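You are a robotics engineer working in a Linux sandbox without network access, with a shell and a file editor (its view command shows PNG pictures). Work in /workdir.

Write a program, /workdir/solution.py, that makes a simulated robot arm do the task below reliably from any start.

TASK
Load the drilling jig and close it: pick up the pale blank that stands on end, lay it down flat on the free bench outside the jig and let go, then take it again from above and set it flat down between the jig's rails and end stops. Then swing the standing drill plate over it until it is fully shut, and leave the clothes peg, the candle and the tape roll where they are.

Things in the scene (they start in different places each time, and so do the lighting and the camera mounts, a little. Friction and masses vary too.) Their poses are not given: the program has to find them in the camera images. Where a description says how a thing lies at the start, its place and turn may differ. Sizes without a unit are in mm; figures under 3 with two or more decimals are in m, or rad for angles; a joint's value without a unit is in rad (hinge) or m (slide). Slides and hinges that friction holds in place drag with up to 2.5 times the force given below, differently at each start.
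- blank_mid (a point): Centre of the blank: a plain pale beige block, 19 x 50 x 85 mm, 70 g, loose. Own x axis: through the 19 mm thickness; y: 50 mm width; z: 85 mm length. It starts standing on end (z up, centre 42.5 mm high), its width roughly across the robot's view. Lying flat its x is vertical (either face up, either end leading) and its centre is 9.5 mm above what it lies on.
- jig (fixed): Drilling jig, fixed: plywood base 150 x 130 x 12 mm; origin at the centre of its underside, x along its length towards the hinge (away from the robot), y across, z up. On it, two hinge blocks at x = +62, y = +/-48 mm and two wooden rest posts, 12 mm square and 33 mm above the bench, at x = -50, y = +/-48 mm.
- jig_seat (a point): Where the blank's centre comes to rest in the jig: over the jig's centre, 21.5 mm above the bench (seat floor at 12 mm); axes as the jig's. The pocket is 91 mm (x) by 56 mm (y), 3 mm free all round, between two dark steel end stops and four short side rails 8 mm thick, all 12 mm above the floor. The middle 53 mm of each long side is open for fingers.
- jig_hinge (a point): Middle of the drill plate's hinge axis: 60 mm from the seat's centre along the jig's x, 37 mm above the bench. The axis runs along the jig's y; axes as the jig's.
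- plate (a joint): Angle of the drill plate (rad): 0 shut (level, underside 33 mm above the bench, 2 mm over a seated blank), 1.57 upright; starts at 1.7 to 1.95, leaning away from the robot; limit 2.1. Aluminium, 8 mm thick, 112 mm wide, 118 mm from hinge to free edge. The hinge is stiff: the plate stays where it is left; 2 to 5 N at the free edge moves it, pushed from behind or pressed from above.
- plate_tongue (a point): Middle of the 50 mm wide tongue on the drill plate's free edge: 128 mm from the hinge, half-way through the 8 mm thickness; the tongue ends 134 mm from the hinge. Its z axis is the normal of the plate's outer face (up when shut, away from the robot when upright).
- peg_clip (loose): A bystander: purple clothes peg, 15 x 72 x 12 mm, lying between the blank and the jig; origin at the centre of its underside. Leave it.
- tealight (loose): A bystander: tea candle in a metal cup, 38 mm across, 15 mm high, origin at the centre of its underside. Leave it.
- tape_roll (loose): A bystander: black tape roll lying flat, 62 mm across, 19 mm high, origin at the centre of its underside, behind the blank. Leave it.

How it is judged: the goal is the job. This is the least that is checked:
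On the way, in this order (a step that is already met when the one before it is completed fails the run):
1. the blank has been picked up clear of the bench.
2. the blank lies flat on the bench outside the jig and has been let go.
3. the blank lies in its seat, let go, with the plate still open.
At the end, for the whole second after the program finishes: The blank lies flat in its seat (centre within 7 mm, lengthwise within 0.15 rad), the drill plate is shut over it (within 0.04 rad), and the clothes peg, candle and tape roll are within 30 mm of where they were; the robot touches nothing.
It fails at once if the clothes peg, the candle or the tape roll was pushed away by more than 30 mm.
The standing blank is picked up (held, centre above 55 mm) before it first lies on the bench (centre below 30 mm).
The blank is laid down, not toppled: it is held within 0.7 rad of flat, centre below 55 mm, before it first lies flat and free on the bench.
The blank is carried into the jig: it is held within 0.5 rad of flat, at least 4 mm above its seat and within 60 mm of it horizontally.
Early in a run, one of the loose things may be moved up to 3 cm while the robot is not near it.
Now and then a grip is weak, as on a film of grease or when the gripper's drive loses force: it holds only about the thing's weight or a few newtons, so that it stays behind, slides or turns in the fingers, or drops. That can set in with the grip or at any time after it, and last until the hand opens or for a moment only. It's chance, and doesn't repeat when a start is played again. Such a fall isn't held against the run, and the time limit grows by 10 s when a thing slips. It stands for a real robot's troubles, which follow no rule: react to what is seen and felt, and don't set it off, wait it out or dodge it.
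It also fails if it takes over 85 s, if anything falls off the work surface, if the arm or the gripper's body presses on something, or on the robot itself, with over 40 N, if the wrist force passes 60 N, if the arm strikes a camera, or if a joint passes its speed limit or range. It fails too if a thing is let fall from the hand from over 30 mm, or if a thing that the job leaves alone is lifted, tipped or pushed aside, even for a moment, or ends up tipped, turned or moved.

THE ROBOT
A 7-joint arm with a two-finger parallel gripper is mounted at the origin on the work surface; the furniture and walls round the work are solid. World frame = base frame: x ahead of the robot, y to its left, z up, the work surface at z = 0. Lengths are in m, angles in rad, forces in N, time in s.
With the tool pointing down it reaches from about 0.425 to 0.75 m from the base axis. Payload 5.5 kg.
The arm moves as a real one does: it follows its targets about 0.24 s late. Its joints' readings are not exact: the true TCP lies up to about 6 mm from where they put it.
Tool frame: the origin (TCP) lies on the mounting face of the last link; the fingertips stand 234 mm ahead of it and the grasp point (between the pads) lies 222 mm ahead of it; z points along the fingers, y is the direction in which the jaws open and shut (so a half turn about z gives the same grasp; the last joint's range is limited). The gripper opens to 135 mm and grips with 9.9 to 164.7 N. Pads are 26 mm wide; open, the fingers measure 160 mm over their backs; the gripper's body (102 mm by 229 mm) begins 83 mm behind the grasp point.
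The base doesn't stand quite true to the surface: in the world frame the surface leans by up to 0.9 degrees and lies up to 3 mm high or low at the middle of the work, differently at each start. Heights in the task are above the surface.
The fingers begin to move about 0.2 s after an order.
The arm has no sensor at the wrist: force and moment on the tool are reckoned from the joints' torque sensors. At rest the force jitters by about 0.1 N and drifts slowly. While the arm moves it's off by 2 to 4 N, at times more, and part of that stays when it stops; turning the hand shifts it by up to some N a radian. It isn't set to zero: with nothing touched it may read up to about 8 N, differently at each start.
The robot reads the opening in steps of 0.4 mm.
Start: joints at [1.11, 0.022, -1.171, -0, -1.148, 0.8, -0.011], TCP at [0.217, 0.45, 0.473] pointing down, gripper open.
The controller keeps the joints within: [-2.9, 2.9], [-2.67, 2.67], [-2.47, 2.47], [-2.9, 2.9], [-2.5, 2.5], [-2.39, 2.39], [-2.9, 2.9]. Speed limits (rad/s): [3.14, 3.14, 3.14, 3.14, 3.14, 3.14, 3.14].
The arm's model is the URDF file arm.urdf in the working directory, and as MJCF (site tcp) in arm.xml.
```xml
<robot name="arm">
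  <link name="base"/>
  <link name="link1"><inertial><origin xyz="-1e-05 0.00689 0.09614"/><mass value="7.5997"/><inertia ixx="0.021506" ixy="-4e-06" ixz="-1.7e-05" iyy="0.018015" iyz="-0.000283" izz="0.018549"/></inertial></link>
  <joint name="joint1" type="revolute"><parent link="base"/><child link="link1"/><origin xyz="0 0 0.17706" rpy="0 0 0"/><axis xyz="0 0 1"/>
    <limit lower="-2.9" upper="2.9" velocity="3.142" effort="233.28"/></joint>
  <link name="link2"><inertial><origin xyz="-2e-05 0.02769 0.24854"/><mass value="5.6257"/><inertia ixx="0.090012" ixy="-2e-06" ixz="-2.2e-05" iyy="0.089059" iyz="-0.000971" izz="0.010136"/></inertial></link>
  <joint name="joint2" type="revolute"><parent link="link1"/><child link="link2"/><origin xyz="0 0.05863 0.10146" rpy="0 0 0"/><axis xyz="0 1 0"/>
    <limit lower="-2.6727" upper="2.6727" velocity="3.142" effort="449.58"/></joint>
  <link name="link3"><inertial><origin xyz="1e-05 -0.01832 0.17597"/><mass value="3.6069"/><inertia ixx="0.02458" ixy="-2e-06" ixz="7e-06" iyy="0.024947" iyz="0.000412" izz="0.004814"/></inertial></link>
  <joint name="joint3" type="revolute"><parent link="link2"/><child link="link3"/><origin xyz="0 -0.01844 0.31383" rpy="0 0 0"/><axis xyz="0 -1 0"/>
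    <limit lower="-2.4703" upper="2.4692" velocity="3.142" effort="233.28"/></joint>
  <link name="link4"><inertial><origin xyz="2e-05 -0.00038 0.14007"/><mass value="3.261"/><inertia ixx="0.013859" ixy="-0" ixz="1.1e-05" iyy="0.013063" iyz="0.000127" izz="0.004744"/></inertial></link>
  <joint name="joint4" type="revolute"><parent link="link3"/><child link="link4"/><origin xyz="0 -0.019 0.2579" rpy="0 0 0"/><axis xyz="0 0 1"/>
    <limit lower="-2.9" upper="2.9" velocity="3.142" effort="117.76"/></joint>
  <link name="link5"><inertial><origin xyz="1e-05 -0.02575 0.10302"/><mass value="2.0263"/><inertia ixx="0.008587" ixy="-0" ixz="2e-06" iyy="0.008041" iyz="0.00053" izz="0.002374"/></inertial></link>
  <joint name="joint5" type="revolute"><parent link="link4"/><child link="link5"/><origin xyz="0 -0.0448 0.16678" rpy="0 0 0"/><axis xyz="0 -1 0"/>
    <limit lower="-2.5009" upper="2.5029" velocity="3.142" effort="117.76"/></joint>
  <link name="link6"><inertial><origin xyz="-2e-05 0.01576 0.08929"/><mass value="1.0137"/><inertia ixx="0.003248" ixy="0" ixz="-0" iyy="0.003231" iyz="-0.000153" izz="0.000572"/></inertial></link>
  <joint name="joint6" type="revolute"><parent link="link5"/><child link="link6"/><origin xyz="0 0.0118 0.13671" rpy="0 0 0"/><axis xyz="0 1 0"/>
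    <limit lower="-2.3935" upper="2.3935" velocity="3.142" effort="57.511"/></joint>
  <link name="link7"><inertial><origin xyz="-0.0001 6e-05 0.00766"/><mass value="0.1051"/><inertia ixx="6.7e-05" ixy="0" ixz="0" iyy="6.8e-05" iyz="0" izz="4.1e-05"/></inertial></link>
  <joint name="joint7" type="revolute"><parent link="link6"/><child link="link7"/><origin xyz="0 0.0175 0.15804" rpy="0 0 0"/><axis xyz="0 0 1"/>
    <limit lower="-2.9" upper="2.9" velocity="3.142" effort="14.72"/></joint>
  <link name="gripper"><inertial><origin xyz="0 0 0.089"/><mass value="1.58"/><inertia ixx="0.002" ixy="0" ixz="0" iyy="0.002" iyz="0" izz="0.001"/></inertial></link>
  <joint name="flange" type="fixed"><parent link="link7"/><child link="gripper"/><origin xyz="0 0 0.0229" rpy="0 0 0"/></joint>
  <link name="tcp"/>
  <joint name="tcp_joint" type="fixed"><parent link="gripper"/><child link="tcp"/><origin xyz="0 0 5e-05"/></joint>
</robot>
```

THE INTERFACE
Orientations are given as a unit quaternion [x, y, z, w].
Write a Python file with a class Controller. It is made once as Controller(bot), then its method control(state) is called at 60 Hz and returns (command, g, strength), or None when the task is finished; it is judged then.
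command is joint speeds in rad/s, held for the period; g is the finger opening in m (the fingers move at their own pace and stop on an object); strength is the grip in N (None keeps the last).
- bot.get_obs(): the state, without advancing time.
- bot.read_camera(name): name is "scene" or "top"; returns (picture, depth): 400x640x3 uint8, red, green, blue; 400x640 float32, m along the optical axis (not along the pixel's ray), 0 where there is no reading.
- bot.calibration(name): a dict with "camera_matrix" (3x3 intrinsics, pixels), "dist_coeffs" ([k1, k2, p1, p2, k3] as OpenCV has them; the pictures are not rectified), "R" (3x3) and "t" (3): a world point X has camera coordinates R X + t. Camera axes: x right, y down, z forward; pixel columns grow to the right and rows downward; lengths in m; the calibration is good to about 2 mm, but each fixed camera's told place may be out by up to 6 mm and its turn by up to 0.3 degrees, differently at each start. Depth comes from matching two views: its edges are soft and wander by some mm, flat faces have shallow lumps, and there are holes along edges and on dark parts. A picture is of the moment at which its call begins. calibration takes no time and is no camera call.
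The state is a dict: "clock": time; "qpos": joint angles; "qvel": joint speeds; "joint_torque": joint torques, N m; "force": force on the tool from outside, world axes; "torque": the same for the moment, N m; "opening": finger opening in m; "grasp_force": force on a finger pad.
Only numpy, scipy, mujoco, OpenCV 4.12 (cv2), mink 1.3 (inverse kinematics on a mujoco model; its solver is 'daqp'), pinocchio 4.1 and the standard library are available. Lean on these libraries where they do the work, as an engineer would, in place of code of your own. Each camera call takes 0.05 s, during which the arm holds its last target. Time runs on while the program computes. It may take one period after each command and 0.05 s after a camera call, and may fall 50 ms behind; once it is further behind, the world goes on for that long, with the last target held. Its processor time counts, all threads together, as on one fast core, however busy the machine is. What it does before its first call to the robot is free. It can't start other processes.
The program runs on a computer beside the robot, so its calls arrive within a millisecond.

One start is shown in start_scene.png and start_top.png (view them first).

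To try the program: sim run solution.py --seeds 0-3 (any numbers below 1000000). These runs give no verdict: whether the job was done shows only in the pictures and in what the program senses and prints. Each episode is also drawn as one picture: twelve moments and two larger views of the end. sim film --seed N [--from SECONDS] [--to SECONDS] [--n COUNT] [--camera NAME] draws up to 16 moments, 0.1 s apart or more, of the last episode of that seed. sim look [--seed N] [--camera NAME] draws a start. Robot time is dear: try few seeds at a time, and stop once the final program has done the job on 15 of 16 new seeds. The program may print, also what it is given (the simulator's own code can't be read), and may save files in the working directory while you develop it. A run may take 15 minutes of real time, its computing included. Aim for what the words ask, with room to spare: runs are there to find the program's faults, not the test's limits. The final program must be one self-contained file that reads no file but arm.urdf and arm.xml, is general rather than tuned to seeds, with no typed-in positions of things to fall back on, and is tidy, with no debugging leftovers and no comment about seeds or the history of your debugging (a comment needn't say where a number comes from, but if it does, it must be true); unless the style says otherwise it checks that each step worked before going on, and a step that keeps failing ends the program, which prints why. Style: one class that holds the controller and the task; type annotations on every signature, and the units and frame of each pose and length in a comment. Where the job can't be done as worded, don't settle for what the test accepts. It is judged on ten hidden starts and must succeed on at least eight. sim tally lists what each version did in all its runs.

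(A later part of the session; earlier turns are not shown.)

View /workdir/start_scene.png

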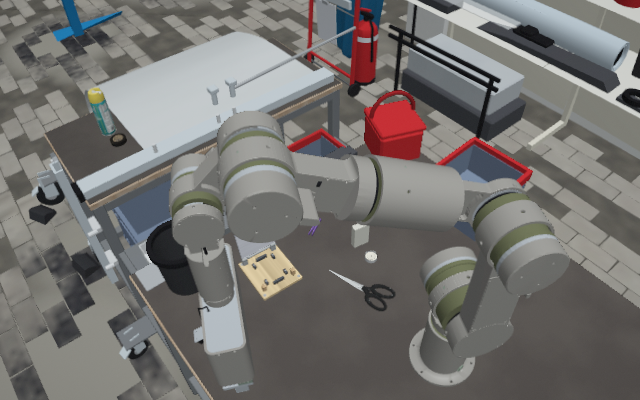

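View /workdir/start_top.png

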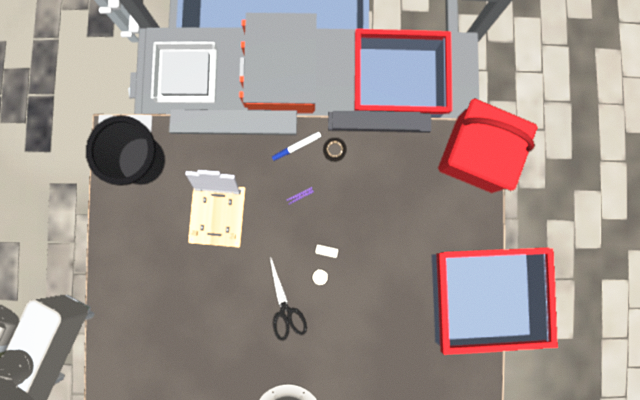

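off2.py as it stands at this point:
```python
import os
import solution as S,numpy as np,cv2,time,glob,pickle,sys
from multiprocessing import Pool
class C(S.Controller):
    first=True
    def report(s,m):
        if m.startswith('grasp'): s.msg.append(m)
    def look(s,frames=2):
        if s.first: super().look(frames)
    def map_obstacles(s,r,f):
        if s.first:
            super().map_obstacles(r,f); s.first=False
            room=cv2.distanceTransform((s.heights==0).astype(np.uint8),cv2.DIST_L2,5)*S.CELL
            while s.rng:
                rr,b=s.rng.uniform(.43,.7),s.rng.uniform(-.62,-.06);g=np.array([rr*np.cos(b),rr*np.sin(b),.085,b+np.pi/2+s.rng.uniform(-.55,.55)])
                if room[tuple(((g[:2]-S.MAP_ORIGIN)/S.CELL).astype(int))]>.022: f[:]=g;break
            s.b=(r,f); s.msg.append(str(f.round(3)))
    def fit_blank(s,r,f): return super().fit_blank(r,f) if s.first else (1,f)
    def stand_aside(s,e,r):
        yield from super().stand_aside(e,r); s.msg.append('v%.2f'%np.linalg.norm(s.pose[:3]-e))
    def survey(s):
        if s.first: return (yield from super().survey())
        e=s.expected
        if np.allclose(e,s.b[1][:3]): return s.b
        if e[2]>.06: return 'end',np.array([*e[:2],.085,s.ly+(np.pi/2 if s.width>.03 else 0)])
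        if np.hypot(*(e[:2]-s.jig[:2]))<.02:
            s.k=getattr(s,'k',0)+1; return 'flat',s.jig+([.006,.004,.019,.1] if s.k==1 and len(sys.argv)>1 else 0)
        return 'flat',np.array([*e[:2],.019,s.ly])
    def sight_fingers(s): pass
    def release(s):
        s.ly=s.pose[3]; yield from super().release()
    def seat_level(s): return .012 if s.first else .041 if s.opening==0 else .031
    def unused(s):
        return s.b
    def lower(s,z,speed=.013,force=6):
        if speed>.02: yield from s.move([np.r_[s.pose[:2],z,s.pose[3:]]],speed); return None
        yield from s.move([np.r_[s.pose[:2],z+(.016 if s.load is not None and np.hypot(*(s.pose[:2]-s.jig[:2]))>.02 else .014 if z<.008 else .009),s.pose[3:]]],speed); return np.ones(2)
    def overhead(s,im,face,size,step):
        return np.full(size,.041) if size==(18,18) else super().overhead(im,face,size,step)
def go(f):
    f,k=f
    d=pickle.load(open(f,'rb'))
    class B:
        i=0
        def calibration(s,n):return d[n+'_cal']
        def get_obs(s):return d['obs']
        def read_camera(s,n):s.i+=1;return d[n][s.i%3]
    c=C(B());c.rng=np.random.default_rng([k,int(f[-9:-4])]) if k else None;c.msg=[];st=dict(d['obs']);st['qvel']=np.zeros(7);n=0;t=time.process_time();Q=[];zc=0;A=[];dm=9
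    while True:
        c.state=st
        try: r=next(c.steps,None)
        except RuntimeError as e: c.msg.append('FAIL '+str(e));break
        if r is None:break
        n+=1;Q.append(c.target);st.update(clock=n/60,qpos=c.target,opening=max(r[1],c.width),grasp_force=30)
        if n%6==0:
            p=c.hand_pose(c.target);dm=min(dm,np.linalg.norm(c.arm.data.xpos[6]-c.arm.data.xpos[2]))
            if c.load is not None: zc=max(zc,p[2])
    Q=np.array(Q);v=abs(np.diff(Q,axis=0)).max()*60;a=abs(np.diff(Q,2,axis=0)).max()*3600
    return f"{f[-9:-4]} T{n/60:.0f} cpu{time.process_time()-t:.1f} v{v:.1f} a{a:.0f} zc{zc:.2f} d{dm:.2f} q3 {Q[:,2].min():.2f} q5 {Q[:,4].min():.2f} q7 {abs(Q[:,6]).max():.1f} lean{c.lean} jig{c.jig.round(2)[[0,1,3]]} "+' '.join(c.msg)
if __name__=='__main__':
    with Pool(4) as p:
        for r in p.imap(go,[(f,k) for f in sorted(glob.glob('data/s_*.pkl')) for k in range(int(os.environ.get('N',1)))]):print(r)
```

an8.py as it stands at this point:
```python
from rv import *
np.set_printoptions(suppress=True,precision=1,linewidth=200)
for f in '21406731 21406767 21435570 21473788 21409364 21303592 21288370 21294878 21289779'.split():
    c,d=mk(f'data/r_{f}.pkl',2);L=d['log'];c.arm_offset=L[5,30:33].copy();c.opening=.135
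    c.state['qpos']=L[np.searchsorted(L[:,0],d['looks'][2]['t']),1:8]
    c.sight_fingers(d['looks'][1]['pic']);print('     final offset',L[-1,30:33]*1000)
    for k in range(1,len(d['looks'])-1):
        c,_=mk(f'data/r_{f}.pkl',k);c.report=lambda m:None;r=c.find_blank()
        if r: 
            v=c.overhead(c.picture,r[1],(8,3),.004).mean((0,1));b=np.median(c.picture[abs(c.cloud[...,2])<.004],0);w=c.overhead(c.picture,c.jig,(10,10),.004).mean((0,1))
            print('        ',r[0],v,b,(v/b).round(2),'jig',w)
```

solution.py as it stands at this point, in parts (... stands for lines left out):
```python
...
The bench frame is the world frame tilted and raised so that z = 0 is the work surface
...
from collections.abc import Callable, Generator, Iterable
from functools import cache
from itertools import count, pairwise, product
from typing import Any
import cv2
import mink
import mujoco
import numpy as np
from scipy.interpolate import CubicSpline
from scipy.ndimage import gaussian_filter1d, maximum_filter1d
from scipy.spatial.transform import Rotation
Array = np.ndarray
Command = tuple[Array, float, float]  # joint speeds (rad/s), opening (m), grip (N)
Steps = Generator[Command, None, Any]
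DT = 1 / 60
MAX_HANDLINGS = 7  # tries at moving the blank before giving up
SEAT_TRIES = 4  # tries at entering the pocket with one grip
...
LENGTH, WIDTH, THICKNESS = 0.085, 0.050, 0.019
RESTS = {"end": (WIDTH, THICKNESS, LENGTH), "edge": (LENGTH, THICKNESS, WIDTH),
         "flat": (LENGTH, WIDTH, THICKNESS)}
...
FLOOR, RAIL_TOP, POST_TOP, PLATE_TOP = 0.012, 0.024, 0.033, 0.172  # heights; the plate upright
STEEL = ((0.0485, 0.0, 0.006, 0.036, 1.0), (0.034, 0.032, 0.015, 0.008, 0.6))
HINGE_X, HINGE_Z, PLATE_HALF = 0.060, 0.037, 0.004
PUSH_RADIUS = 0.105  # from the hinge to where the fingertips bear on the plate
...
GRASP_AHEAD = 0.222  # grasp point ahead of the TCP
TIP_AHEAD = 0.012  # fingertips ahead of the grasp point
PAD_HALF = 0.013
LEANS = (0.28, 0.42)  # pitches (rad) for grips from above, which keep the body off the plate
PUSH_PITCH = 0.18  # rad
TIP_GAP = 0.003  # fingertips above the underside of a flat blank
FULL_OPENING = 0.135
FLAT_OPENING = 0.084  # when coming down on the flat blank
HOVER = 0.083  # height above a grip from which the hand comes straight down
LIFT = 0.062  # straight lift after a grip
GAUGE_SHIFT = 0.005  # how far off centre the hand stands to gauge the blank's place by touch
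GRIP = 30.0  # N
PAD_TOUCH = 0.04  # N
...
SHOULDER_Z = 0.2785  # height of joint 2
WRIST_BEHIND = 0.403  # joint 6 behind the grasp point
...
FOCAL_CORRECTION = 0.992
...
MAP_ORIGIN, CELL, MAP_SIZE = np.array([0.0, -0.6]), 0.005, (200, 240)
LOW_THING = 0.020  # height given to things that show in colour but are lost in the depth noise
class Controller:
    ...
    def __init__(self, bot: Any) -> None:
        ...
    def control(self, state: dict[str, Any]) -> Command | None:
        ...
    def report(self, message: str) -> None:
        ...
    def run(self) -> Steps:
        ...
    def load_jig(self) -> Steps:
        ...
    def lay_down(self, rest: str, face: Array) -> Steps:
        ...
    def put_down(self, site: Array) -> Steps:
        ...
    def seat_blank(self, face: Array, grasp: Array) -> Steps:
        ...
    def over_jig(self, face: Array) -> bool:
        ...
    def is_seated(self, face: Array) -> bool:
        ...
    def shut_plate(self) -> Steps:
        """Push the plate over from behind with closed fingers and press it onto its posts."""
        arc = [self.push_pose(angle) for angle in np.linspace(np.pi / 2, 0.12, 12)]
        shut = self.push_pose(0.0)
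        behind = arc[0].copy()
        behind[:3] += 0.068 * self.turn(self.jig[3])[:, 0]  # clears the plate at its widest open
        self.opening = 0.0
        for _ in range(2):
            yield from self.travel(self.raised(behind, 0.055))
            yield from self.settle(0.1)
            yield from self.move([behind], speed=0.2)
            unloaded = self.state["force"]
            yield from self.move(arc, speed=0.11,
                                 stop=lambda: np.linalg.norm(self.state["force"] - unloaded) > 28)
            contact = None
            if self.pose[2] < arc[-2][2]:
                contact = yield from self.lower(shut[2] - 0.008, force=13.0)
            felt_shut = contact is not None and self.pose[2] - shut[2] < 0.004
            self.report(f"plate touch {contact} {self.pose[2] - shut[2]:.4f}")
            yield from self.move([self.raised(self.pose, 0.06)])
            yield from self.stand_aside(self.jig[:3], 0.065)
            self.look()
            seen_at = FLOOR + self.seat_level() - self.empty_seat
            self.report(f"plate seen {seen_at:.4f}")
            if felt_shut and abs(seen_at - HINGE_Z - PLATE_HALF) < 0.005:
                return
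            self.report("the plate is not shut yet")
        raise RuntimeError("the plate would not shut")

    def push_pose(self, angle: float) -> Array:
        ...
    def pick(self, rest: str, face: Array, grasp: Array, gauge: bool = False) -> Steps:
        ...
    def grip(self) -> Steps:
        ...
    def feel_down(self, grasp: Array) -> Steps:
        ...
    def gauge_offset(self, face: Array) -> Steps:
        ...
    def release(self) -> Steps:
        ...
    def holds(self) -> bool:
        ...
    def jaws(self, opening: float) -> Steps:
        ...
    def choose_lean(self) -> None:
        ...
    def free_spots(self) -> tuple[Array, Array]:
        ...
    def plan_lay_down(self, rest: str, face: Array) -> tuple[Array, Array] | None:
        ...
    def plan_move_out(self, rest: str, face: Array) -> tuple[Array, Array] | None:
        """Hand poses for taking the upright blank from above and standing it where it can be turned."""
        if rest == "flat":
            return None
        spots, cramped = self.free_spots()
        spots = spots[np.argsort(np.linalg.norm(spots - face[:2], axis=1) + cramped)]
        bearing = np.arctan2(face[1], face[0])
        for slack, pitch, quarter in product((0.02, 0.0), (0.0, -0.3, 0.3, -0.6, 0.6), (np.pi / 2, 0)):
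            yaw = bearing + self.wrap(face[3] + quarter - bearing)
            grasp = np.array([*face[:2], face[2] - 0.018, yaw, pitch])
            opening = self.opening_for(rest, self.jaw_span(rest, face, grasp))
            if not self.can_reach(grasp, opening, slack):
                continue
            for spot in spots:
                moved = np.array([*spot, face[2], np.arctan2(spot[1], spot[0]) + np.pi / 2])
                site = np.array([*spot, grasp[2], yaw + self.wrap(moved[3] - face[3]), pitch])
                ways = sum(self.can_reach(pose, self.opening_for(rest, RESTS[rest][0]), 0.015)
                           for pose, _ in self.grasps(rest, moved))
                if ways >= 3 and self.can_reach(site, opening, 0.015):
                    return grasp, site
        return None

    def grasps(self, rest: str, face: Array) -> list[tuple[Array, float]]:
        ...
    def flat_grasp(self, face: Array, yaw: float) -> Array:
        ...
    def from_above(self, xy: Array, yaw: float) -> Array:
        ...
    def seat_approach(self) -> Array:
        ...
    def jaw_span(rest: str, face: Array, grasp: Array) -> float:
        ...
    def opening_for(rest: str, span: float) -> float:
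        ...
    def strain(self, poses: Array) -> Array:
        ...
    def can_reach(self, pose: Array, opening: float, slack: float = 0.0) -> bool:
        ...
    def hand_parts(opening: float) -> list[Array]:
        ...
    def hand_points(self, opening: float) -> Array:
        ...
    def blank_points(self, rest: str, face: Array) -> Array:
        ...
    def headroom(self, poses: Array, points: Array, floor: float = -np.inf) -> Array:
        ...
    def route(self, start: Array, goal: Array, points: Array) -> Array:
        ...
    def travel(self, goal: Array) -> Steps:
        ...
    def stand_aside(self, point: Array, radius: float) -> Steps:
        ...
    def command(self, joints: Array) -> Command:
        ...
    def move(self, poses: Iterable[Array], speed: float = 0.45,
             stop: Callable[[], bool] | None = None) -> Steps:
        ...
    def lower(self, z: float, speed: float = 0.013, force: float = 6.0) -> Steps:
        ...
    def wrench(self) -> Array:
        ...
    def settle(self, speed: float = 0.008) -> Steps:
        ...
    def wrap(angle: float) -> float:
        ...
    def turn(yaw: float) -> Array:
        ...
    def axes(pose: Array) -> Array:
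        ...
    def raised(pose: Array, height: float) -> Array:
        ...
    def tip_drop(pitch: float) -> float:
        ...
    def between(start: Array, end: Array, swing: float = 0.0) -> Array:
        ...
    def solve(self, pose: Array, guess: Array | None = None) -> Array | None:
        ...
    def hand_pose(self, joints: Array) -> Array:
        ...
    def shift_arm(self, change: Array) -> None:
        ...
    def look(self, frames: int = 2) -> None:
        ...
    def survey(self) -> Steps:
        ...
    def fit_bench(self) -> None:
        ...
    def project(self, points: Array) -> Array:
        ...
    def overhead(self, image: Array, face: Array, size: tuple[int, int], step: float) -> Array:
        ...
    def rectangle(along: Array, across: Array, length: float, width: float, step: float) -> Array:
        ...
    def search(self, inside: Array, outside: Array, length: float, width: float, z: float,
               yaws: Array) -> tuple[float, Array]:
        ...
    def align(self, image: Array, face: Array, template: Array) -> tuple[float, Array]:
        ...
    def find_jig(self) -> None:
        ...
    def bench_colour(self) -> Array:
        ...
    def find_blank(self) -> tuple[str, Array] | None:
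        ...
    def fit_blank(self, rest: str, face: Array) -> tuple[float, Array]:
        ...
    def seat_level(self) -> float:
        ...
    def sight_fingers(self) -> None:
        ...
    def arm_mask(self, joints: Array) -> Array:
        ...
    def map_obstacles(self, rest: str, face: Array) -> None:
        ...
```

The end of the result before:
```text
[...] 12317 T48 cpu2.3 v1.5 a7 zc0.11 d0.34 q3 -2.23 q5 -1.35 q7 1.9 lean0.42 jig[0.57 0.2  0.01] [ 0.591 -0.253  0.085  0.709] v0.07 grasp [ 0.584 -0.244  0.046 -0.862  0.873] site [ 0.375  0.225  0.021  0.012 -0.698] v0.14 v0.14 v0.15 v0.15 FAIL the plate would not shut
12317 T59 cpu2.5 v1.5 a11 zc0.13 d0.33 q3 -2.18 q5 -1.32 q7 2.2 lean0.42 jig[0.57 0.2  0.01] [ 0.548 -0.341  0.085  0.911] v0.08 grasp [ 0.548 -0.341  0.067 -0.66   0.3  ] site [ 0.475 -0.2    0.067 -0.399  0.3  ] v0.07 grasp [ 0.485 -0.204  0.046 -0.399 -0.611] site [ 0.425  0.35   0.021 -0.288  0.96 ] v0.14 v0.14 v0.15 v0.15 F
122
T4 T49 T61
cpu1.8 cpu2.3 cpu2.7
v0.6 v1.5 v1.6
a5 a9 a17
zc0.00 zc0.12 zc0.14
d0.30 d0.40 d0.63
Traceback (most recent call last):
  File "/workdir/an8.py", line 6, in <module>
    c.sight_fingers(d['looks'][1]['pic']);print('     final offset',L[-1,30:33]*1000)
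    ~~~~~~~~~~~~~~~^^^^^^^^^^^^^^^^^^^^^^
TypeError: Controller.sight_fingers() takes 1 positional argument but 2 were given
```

```bash
cd /workdir; grep FAIL fuzz.txt | grep -v "would not shut" | cut -d' ' -f1,2,15- | cut -c1-260 | head -20; sed -i "s/.041 if s.opening==0 else .031/.041 if getattr(s,'sh',0) else .031\n    def shut_plate(s):\n        s.sh=1; yield from super().shut_plate()/" off2.py
sed -i "s/c.sight_fingers(d\['looks'\]\[1\]\['pic'\])/c.first_picture=d['looks'][0]['pic'];c.sight_fingers()/; s/21289779'/21289779 21888107 21880385'/" an8.py; python3 an8.py | grep fingers
```

```text
13333 T4 jig[ 0.5  0.2 -0.1] [ 0.557 -0.383  0.085  0.434] v0.07 FAIL found no way to take the blank and lay it on free bench
79162 T4 jig[ 0.52  0.06 -0.03] [ 0.472 -0.332  0.085  0.833] v0.07 FAIL found no way to take the blank and lay it on free bench
  0.0 s  fingers 0.93 [-5.7 -4.6  0. ]
  0.0 s  fingers 0.96 [ 7.  -4.4  0. ]
  0.0 s  fingers 0.94 [7.2 0.6 0. ]
  0.0 s  fingers 0.95 [6.7 2.3 0. ]
  0.0 s  fingers 0.95 [10.   0.2  0. ]
  0.0 s  fingers 0.94 [ 2.1 -0.6  0. ]
  0.0 s  fingers 0.95 [3.6 0.1 0. ]
  0.0 s  fingers 0.95 [2.  3.6 0. ]
  0.0 s  fingers 0.93 [ 2.6 -1.5  0. ]
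  0.0 s  fingers 0.94 [1.8 1.4 0. ]
  0.0 s  fingers 0.92 [ 4.9 -7.5  0. ]
```

```bash
cd /workdir; sed -i 's/face\[2\] - 0.018, yaw/face[2] - 0.014, yaw/' solution.py; cat > inj.py <<'E'

_B2=Controller
class Controller(_B2):
    n=0; fired=None; picks=0
    def pick(s,*a,**k):
        s.picks+=1; return (yield from super().pick(*a,**k))
    def seat_blank(s,face,grasp):
        j=s.jig.copy()
        if MODE=='aim' and s.picks==1: s.jig=j+[.005,-.005,0,0]
        yield from super().seat_blank(face,grasp); s.jig=j
    def control(s,st):
        r=super().control(st)
        if r and s.load is not None and s.fired is None:
            p=s.hand_pose(st['qpos']);d=np.hypot(*(p[:2]-s.jig[:2]))
            if (MODE=='a' and abs(p[4])<.15) or (MODE=='b' and s.picks==2 and d<.06) or (MODE=='c' and s.picks==2 and d<.008): s.fired=st['clock'];print('DROP',s.fired,p.round(3))
        if r and s.fired and st['clock']<s.fired+.15: r=(r[0],.054,r[2])
        return r
E
for m in a:7 b:5 c:8 aim:25; do (cat solution.py devtail.py inj.py; echo "MODE='${m%:*}'") > t_${m%:*}.py; sim run t_${m%:*}.py --seeds ${m#*:} | grep -vE "drawn|printed|plate seen|gripped 0.049. 30|fingers 0.9"; done
```

```text
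seed 7: ran (17.56 s, 2.52 s of it while the program computed)
  peaks (forces smoothed over 0.04 s; joint_speed as a share of its limit): {'wrist_N': 1.95, 'joint_speed': 0.46}
      0.0 s  jig [ 0.5027  0.1974  0.012  -0.0952] match 0.96
      0.0 s  scores {'end': 0.87, 'edge': 0.57, 'flat': 0.31} match 0.96
      4.4 s  scores {'end': 0.87, 'edge': 0.63, 'flat': 0.24} match 0.98
      4.4 s  blank seen: end at [ 0.5202 -0.1508  0.085   1.8889]
      4.4 s  grasp [ 0.51  -0.154  0.046  0.318  0.785] site [ 0.325  0.275  0.021 -0.095 -0.785]
    DROP 11.85 [0.484 0.056 0.101 0.154 0.144]
     12.3 s  the blank slipped out of the hand
     15.3 s  scores {'end': 0.0, 'edge': 0.09, 'flat': 0.93} match 0.97
     15.3 s  blank seen: flat at [0.4296 0.1053 0.019  0.1062]
    Stopped at 15.3 s: found no way to take the blank and lay it on free bench
    /workdir/data/r_22355693.pkl
1 run
seed 5: ran (58.21 s, 4.69 s of it while the program computed)
  peaks (forces smoothed over 0.04 s; joint_speed as a share of its limit): {'wrist_N': 27.18, 'joint_speed': 0.45}
      0.0 s  jig [ 0.3952  0.2393  0.012  -0.0751] match 0.96
      0.0 s  scores {'end': 0.88, 'edge': 0.61, 'flat': 0.24} match 0.97
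      4.1 s  scores {'end': 0.85, 'edge': 0.61, 'flat': 0.29} match 0.99
      4.1 s  blank seen: end at [ 0.4183 -0.1094  0.085   1.4991]
      4.1 s  grasp [ 0.429 -0.11   0.046 -0.072 -0.785] site [ 0.25   0.375  0.021 -0.075  0.785]
     15.6 s  touch True 0.0026
     17.9 s  scores {'end': 0.06, 'edge': 0.04, 'flat': 0.95} match 0.98
     17.9 s  fingers 0.85 [-2.84529675 -2.21456235  0.        ]
     17.9 s  blank seen: flat at [ 0.2558  0.3758  0.019  -0.0807]
     17.9 s  in jig frame [-0.1493  0.1256] rise -0.0001
     22.5 s  feel 0.0016
     24.8 s  gauge 0.0023 0.13
    DROP 27.2667 [ 0.347  0.273  0.082 -0.078  0.279]
     29.1 s  seat touch [-0.0177228   0.00109754] 0.0216 False
     32.3 s  scores {'end': 0.04, 'edge': 0.48, 'flat': 0.96} match 0.95
     32.3 s  blank seen: flat at [0.3746 0.2472 0.031  0.0156]
     32.3 s  in jig frame [-0.0211  0.0063] rise 0.0224
     38.4 s  gripped 0.0497 29.9
     43.3 s  seat touch [ 0.02161795 -0.00462985] 0.0105 True
     46.3 s  scores {'end': 0.05, 'edge': 0.05, 'flat': 0.95} match 0.95
     46.3 s  blank seen: flat at [ 0.3959  0.241   0.031  -0.0646]
     46.3 s  in jig frame [0.0005 0.0018] rise 0.0181
     54.6 s  plate touch [-0.01598144 -0.01159968] -0.0005
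     56.8 s  done: the blank is seated and the plate is shut
    /workdir/data/r_22423670.pkl
1 run
seed 8: ran (46.39 s, 3.71 s of it while the program computed)
  peaks (forces smoothed over 0.04 s; joint_speed as a share of its limit): {'wrist_N': 24.42, 'joint_speed': 0.46}
      0.0 s  jig [0.4738 0.2318 0.012  0.1538] match 0.96
      0.0 s  scores {'end': 0.83, 'edge': 0.57, 'flat': 0.26} match 0.98
      4.5 s  scores {'end': 0.87, 'edge': 0.57, 'flat': 0.24} match 1.00
      4.5 s  blank seen: end at [ 0.4741 -0.2297  0.085   1.1285]
      4.5 s  grasp [ 0.484 -0.234  0.046 -0.442 -0.611] site [ 0.3    0.35   0.021 -0.146  0.96 ]
     16.7 s  touch True 0.0008
     19.0 s  scores {'end': 0.04, 'edge': 0.16, 'flat': 0.96} match 0.98
     19.0 s  fingers 0.85 [ 1.80295937 -4.09259545  0.        ]
     19.0 s  blank seen: flat at [0.3022 0.3521 0.019  2.9953]
     19.0 s  in jig frame [-0.1512  0.1452] rise 0.0002
     23.5 s  feel 0.0019
     25.8 s  gauge 0.0023 0.06
    DROP 28.9417 [0.466 0.231 0.085 0.155 0.288]
     30.6 s  seat touch [-0.02563101 -0.01154678] 0.0163 False
     34.1 s  scores {'end': 0.02, 'edge': 0.18, 'flat': 0.96} match 0.96
     34.1 s  blank seen: flat at [0.4727 0.2302 0.031  0.1547]
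     34.1 s  in jig frame [-0.0013 -0.0014] rise 0.0194
     42.5 s  plate touch [-0.02071241  0.00215287] -0.0002
     45.0 s  done: the blank is seated and the plate is shut
    /workdir/data/r_22477913.pkl
1 run
seed 25: ran (74.58 s, 4.49 s of it while the program computed)
  peaks (forces smoothed over 0.04 s; joint_speed as a share of its limit): {'wrist_N': 24.07, 'joint_speed': 0.46}
      0.0 s  jig [ 0.4708  0.0976  0.012  -0.0307] match 0.96
      0.0 s  scores {'end': 0.89, 'edge': 0.58, 'flat': 0.25} match 0.99
      4.2 s  scores {'end': 0.88, 'edge': 0.58, 'flat': 0.23} match 1.00
      4.2 s  blank seen: end at [ 0.4913 -0.118   0.085   0.8404]
      4.2 s  grasp [ 0.5   -0.125  0.046 -0.73  -0.698] site [ 0.45   0.275  0.021 -0.331  0.873]
     15.7 s  touch True -0.0007
     17.9 s  scores {'end': 0.02, 'edge': 0.06, 'flat': 0.92} match 1.00
     17.9 s  blank seen: flat at [0.4514 0.2708 0.019  2.8289]
     17.9 s  in jig frame [-0.0246  0.1726] rise 0.0004
     22.3 s  feel 0.0040
     24.4 s  gauge 0.0007 0.05
     29.5 s  seat touch [-0.01519916 -0.01179429] 0.0117 True
     29.5 s  the blank landed short of the floor; shifting away from the contact
     32.3 s  seat touch [ 0.00933453 -0.02640183] 0.0116 True
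     32.3 s  the blank landed short of the floor; shifting away from the contact
     35.0 s  seat touch [0.01803036 0.00097435] 0.0116 True
     35.0 s  the blank landed short of the floor; shifting away from the contact
     37.8 s  seat touch [ 0.03091518 -0.02884905] 0.0114 True
     37.8 s  the blank landed short of the floor; shifting away from the contact
     38.1 s  the blank will not go in; putting it back to take it afresh
     42.8 s  touch True 0.0004
     45.6 s  scores {'end': 0.02, 'edge': 0.05, 'flat': 0.93} match 1.00
     45.6 s  blank seen: flat at [0.4524 0.2719 0.019  2.8385]
     45.6 s  in jig frame [-0.0237  0.1737] rise 0.0006
     50.3 s  feel 0.0000
     52.5 s  gauge 0.0016 0.12
     58.5 s  seat touch [-0.02449218  0.00621591] -0.0003 True
     62.0 s  scores {'end': 0.02, 'edge': 0.08, 'flat': 0.97} match 0.99
     62.0 s  blank seen: flat at [ 0.473   0.0979  0.031  -0.0199]
     62.0 s  in jig frame [0.0022 0.0004] rise 0.0190
     70.6 s  plate touch [-0.02986463  0.00532419] -0.0018
     73.2 s  done: the blank is seated and the plate is shut
    /workdir/data/r_22551008.pkl
1 run
```

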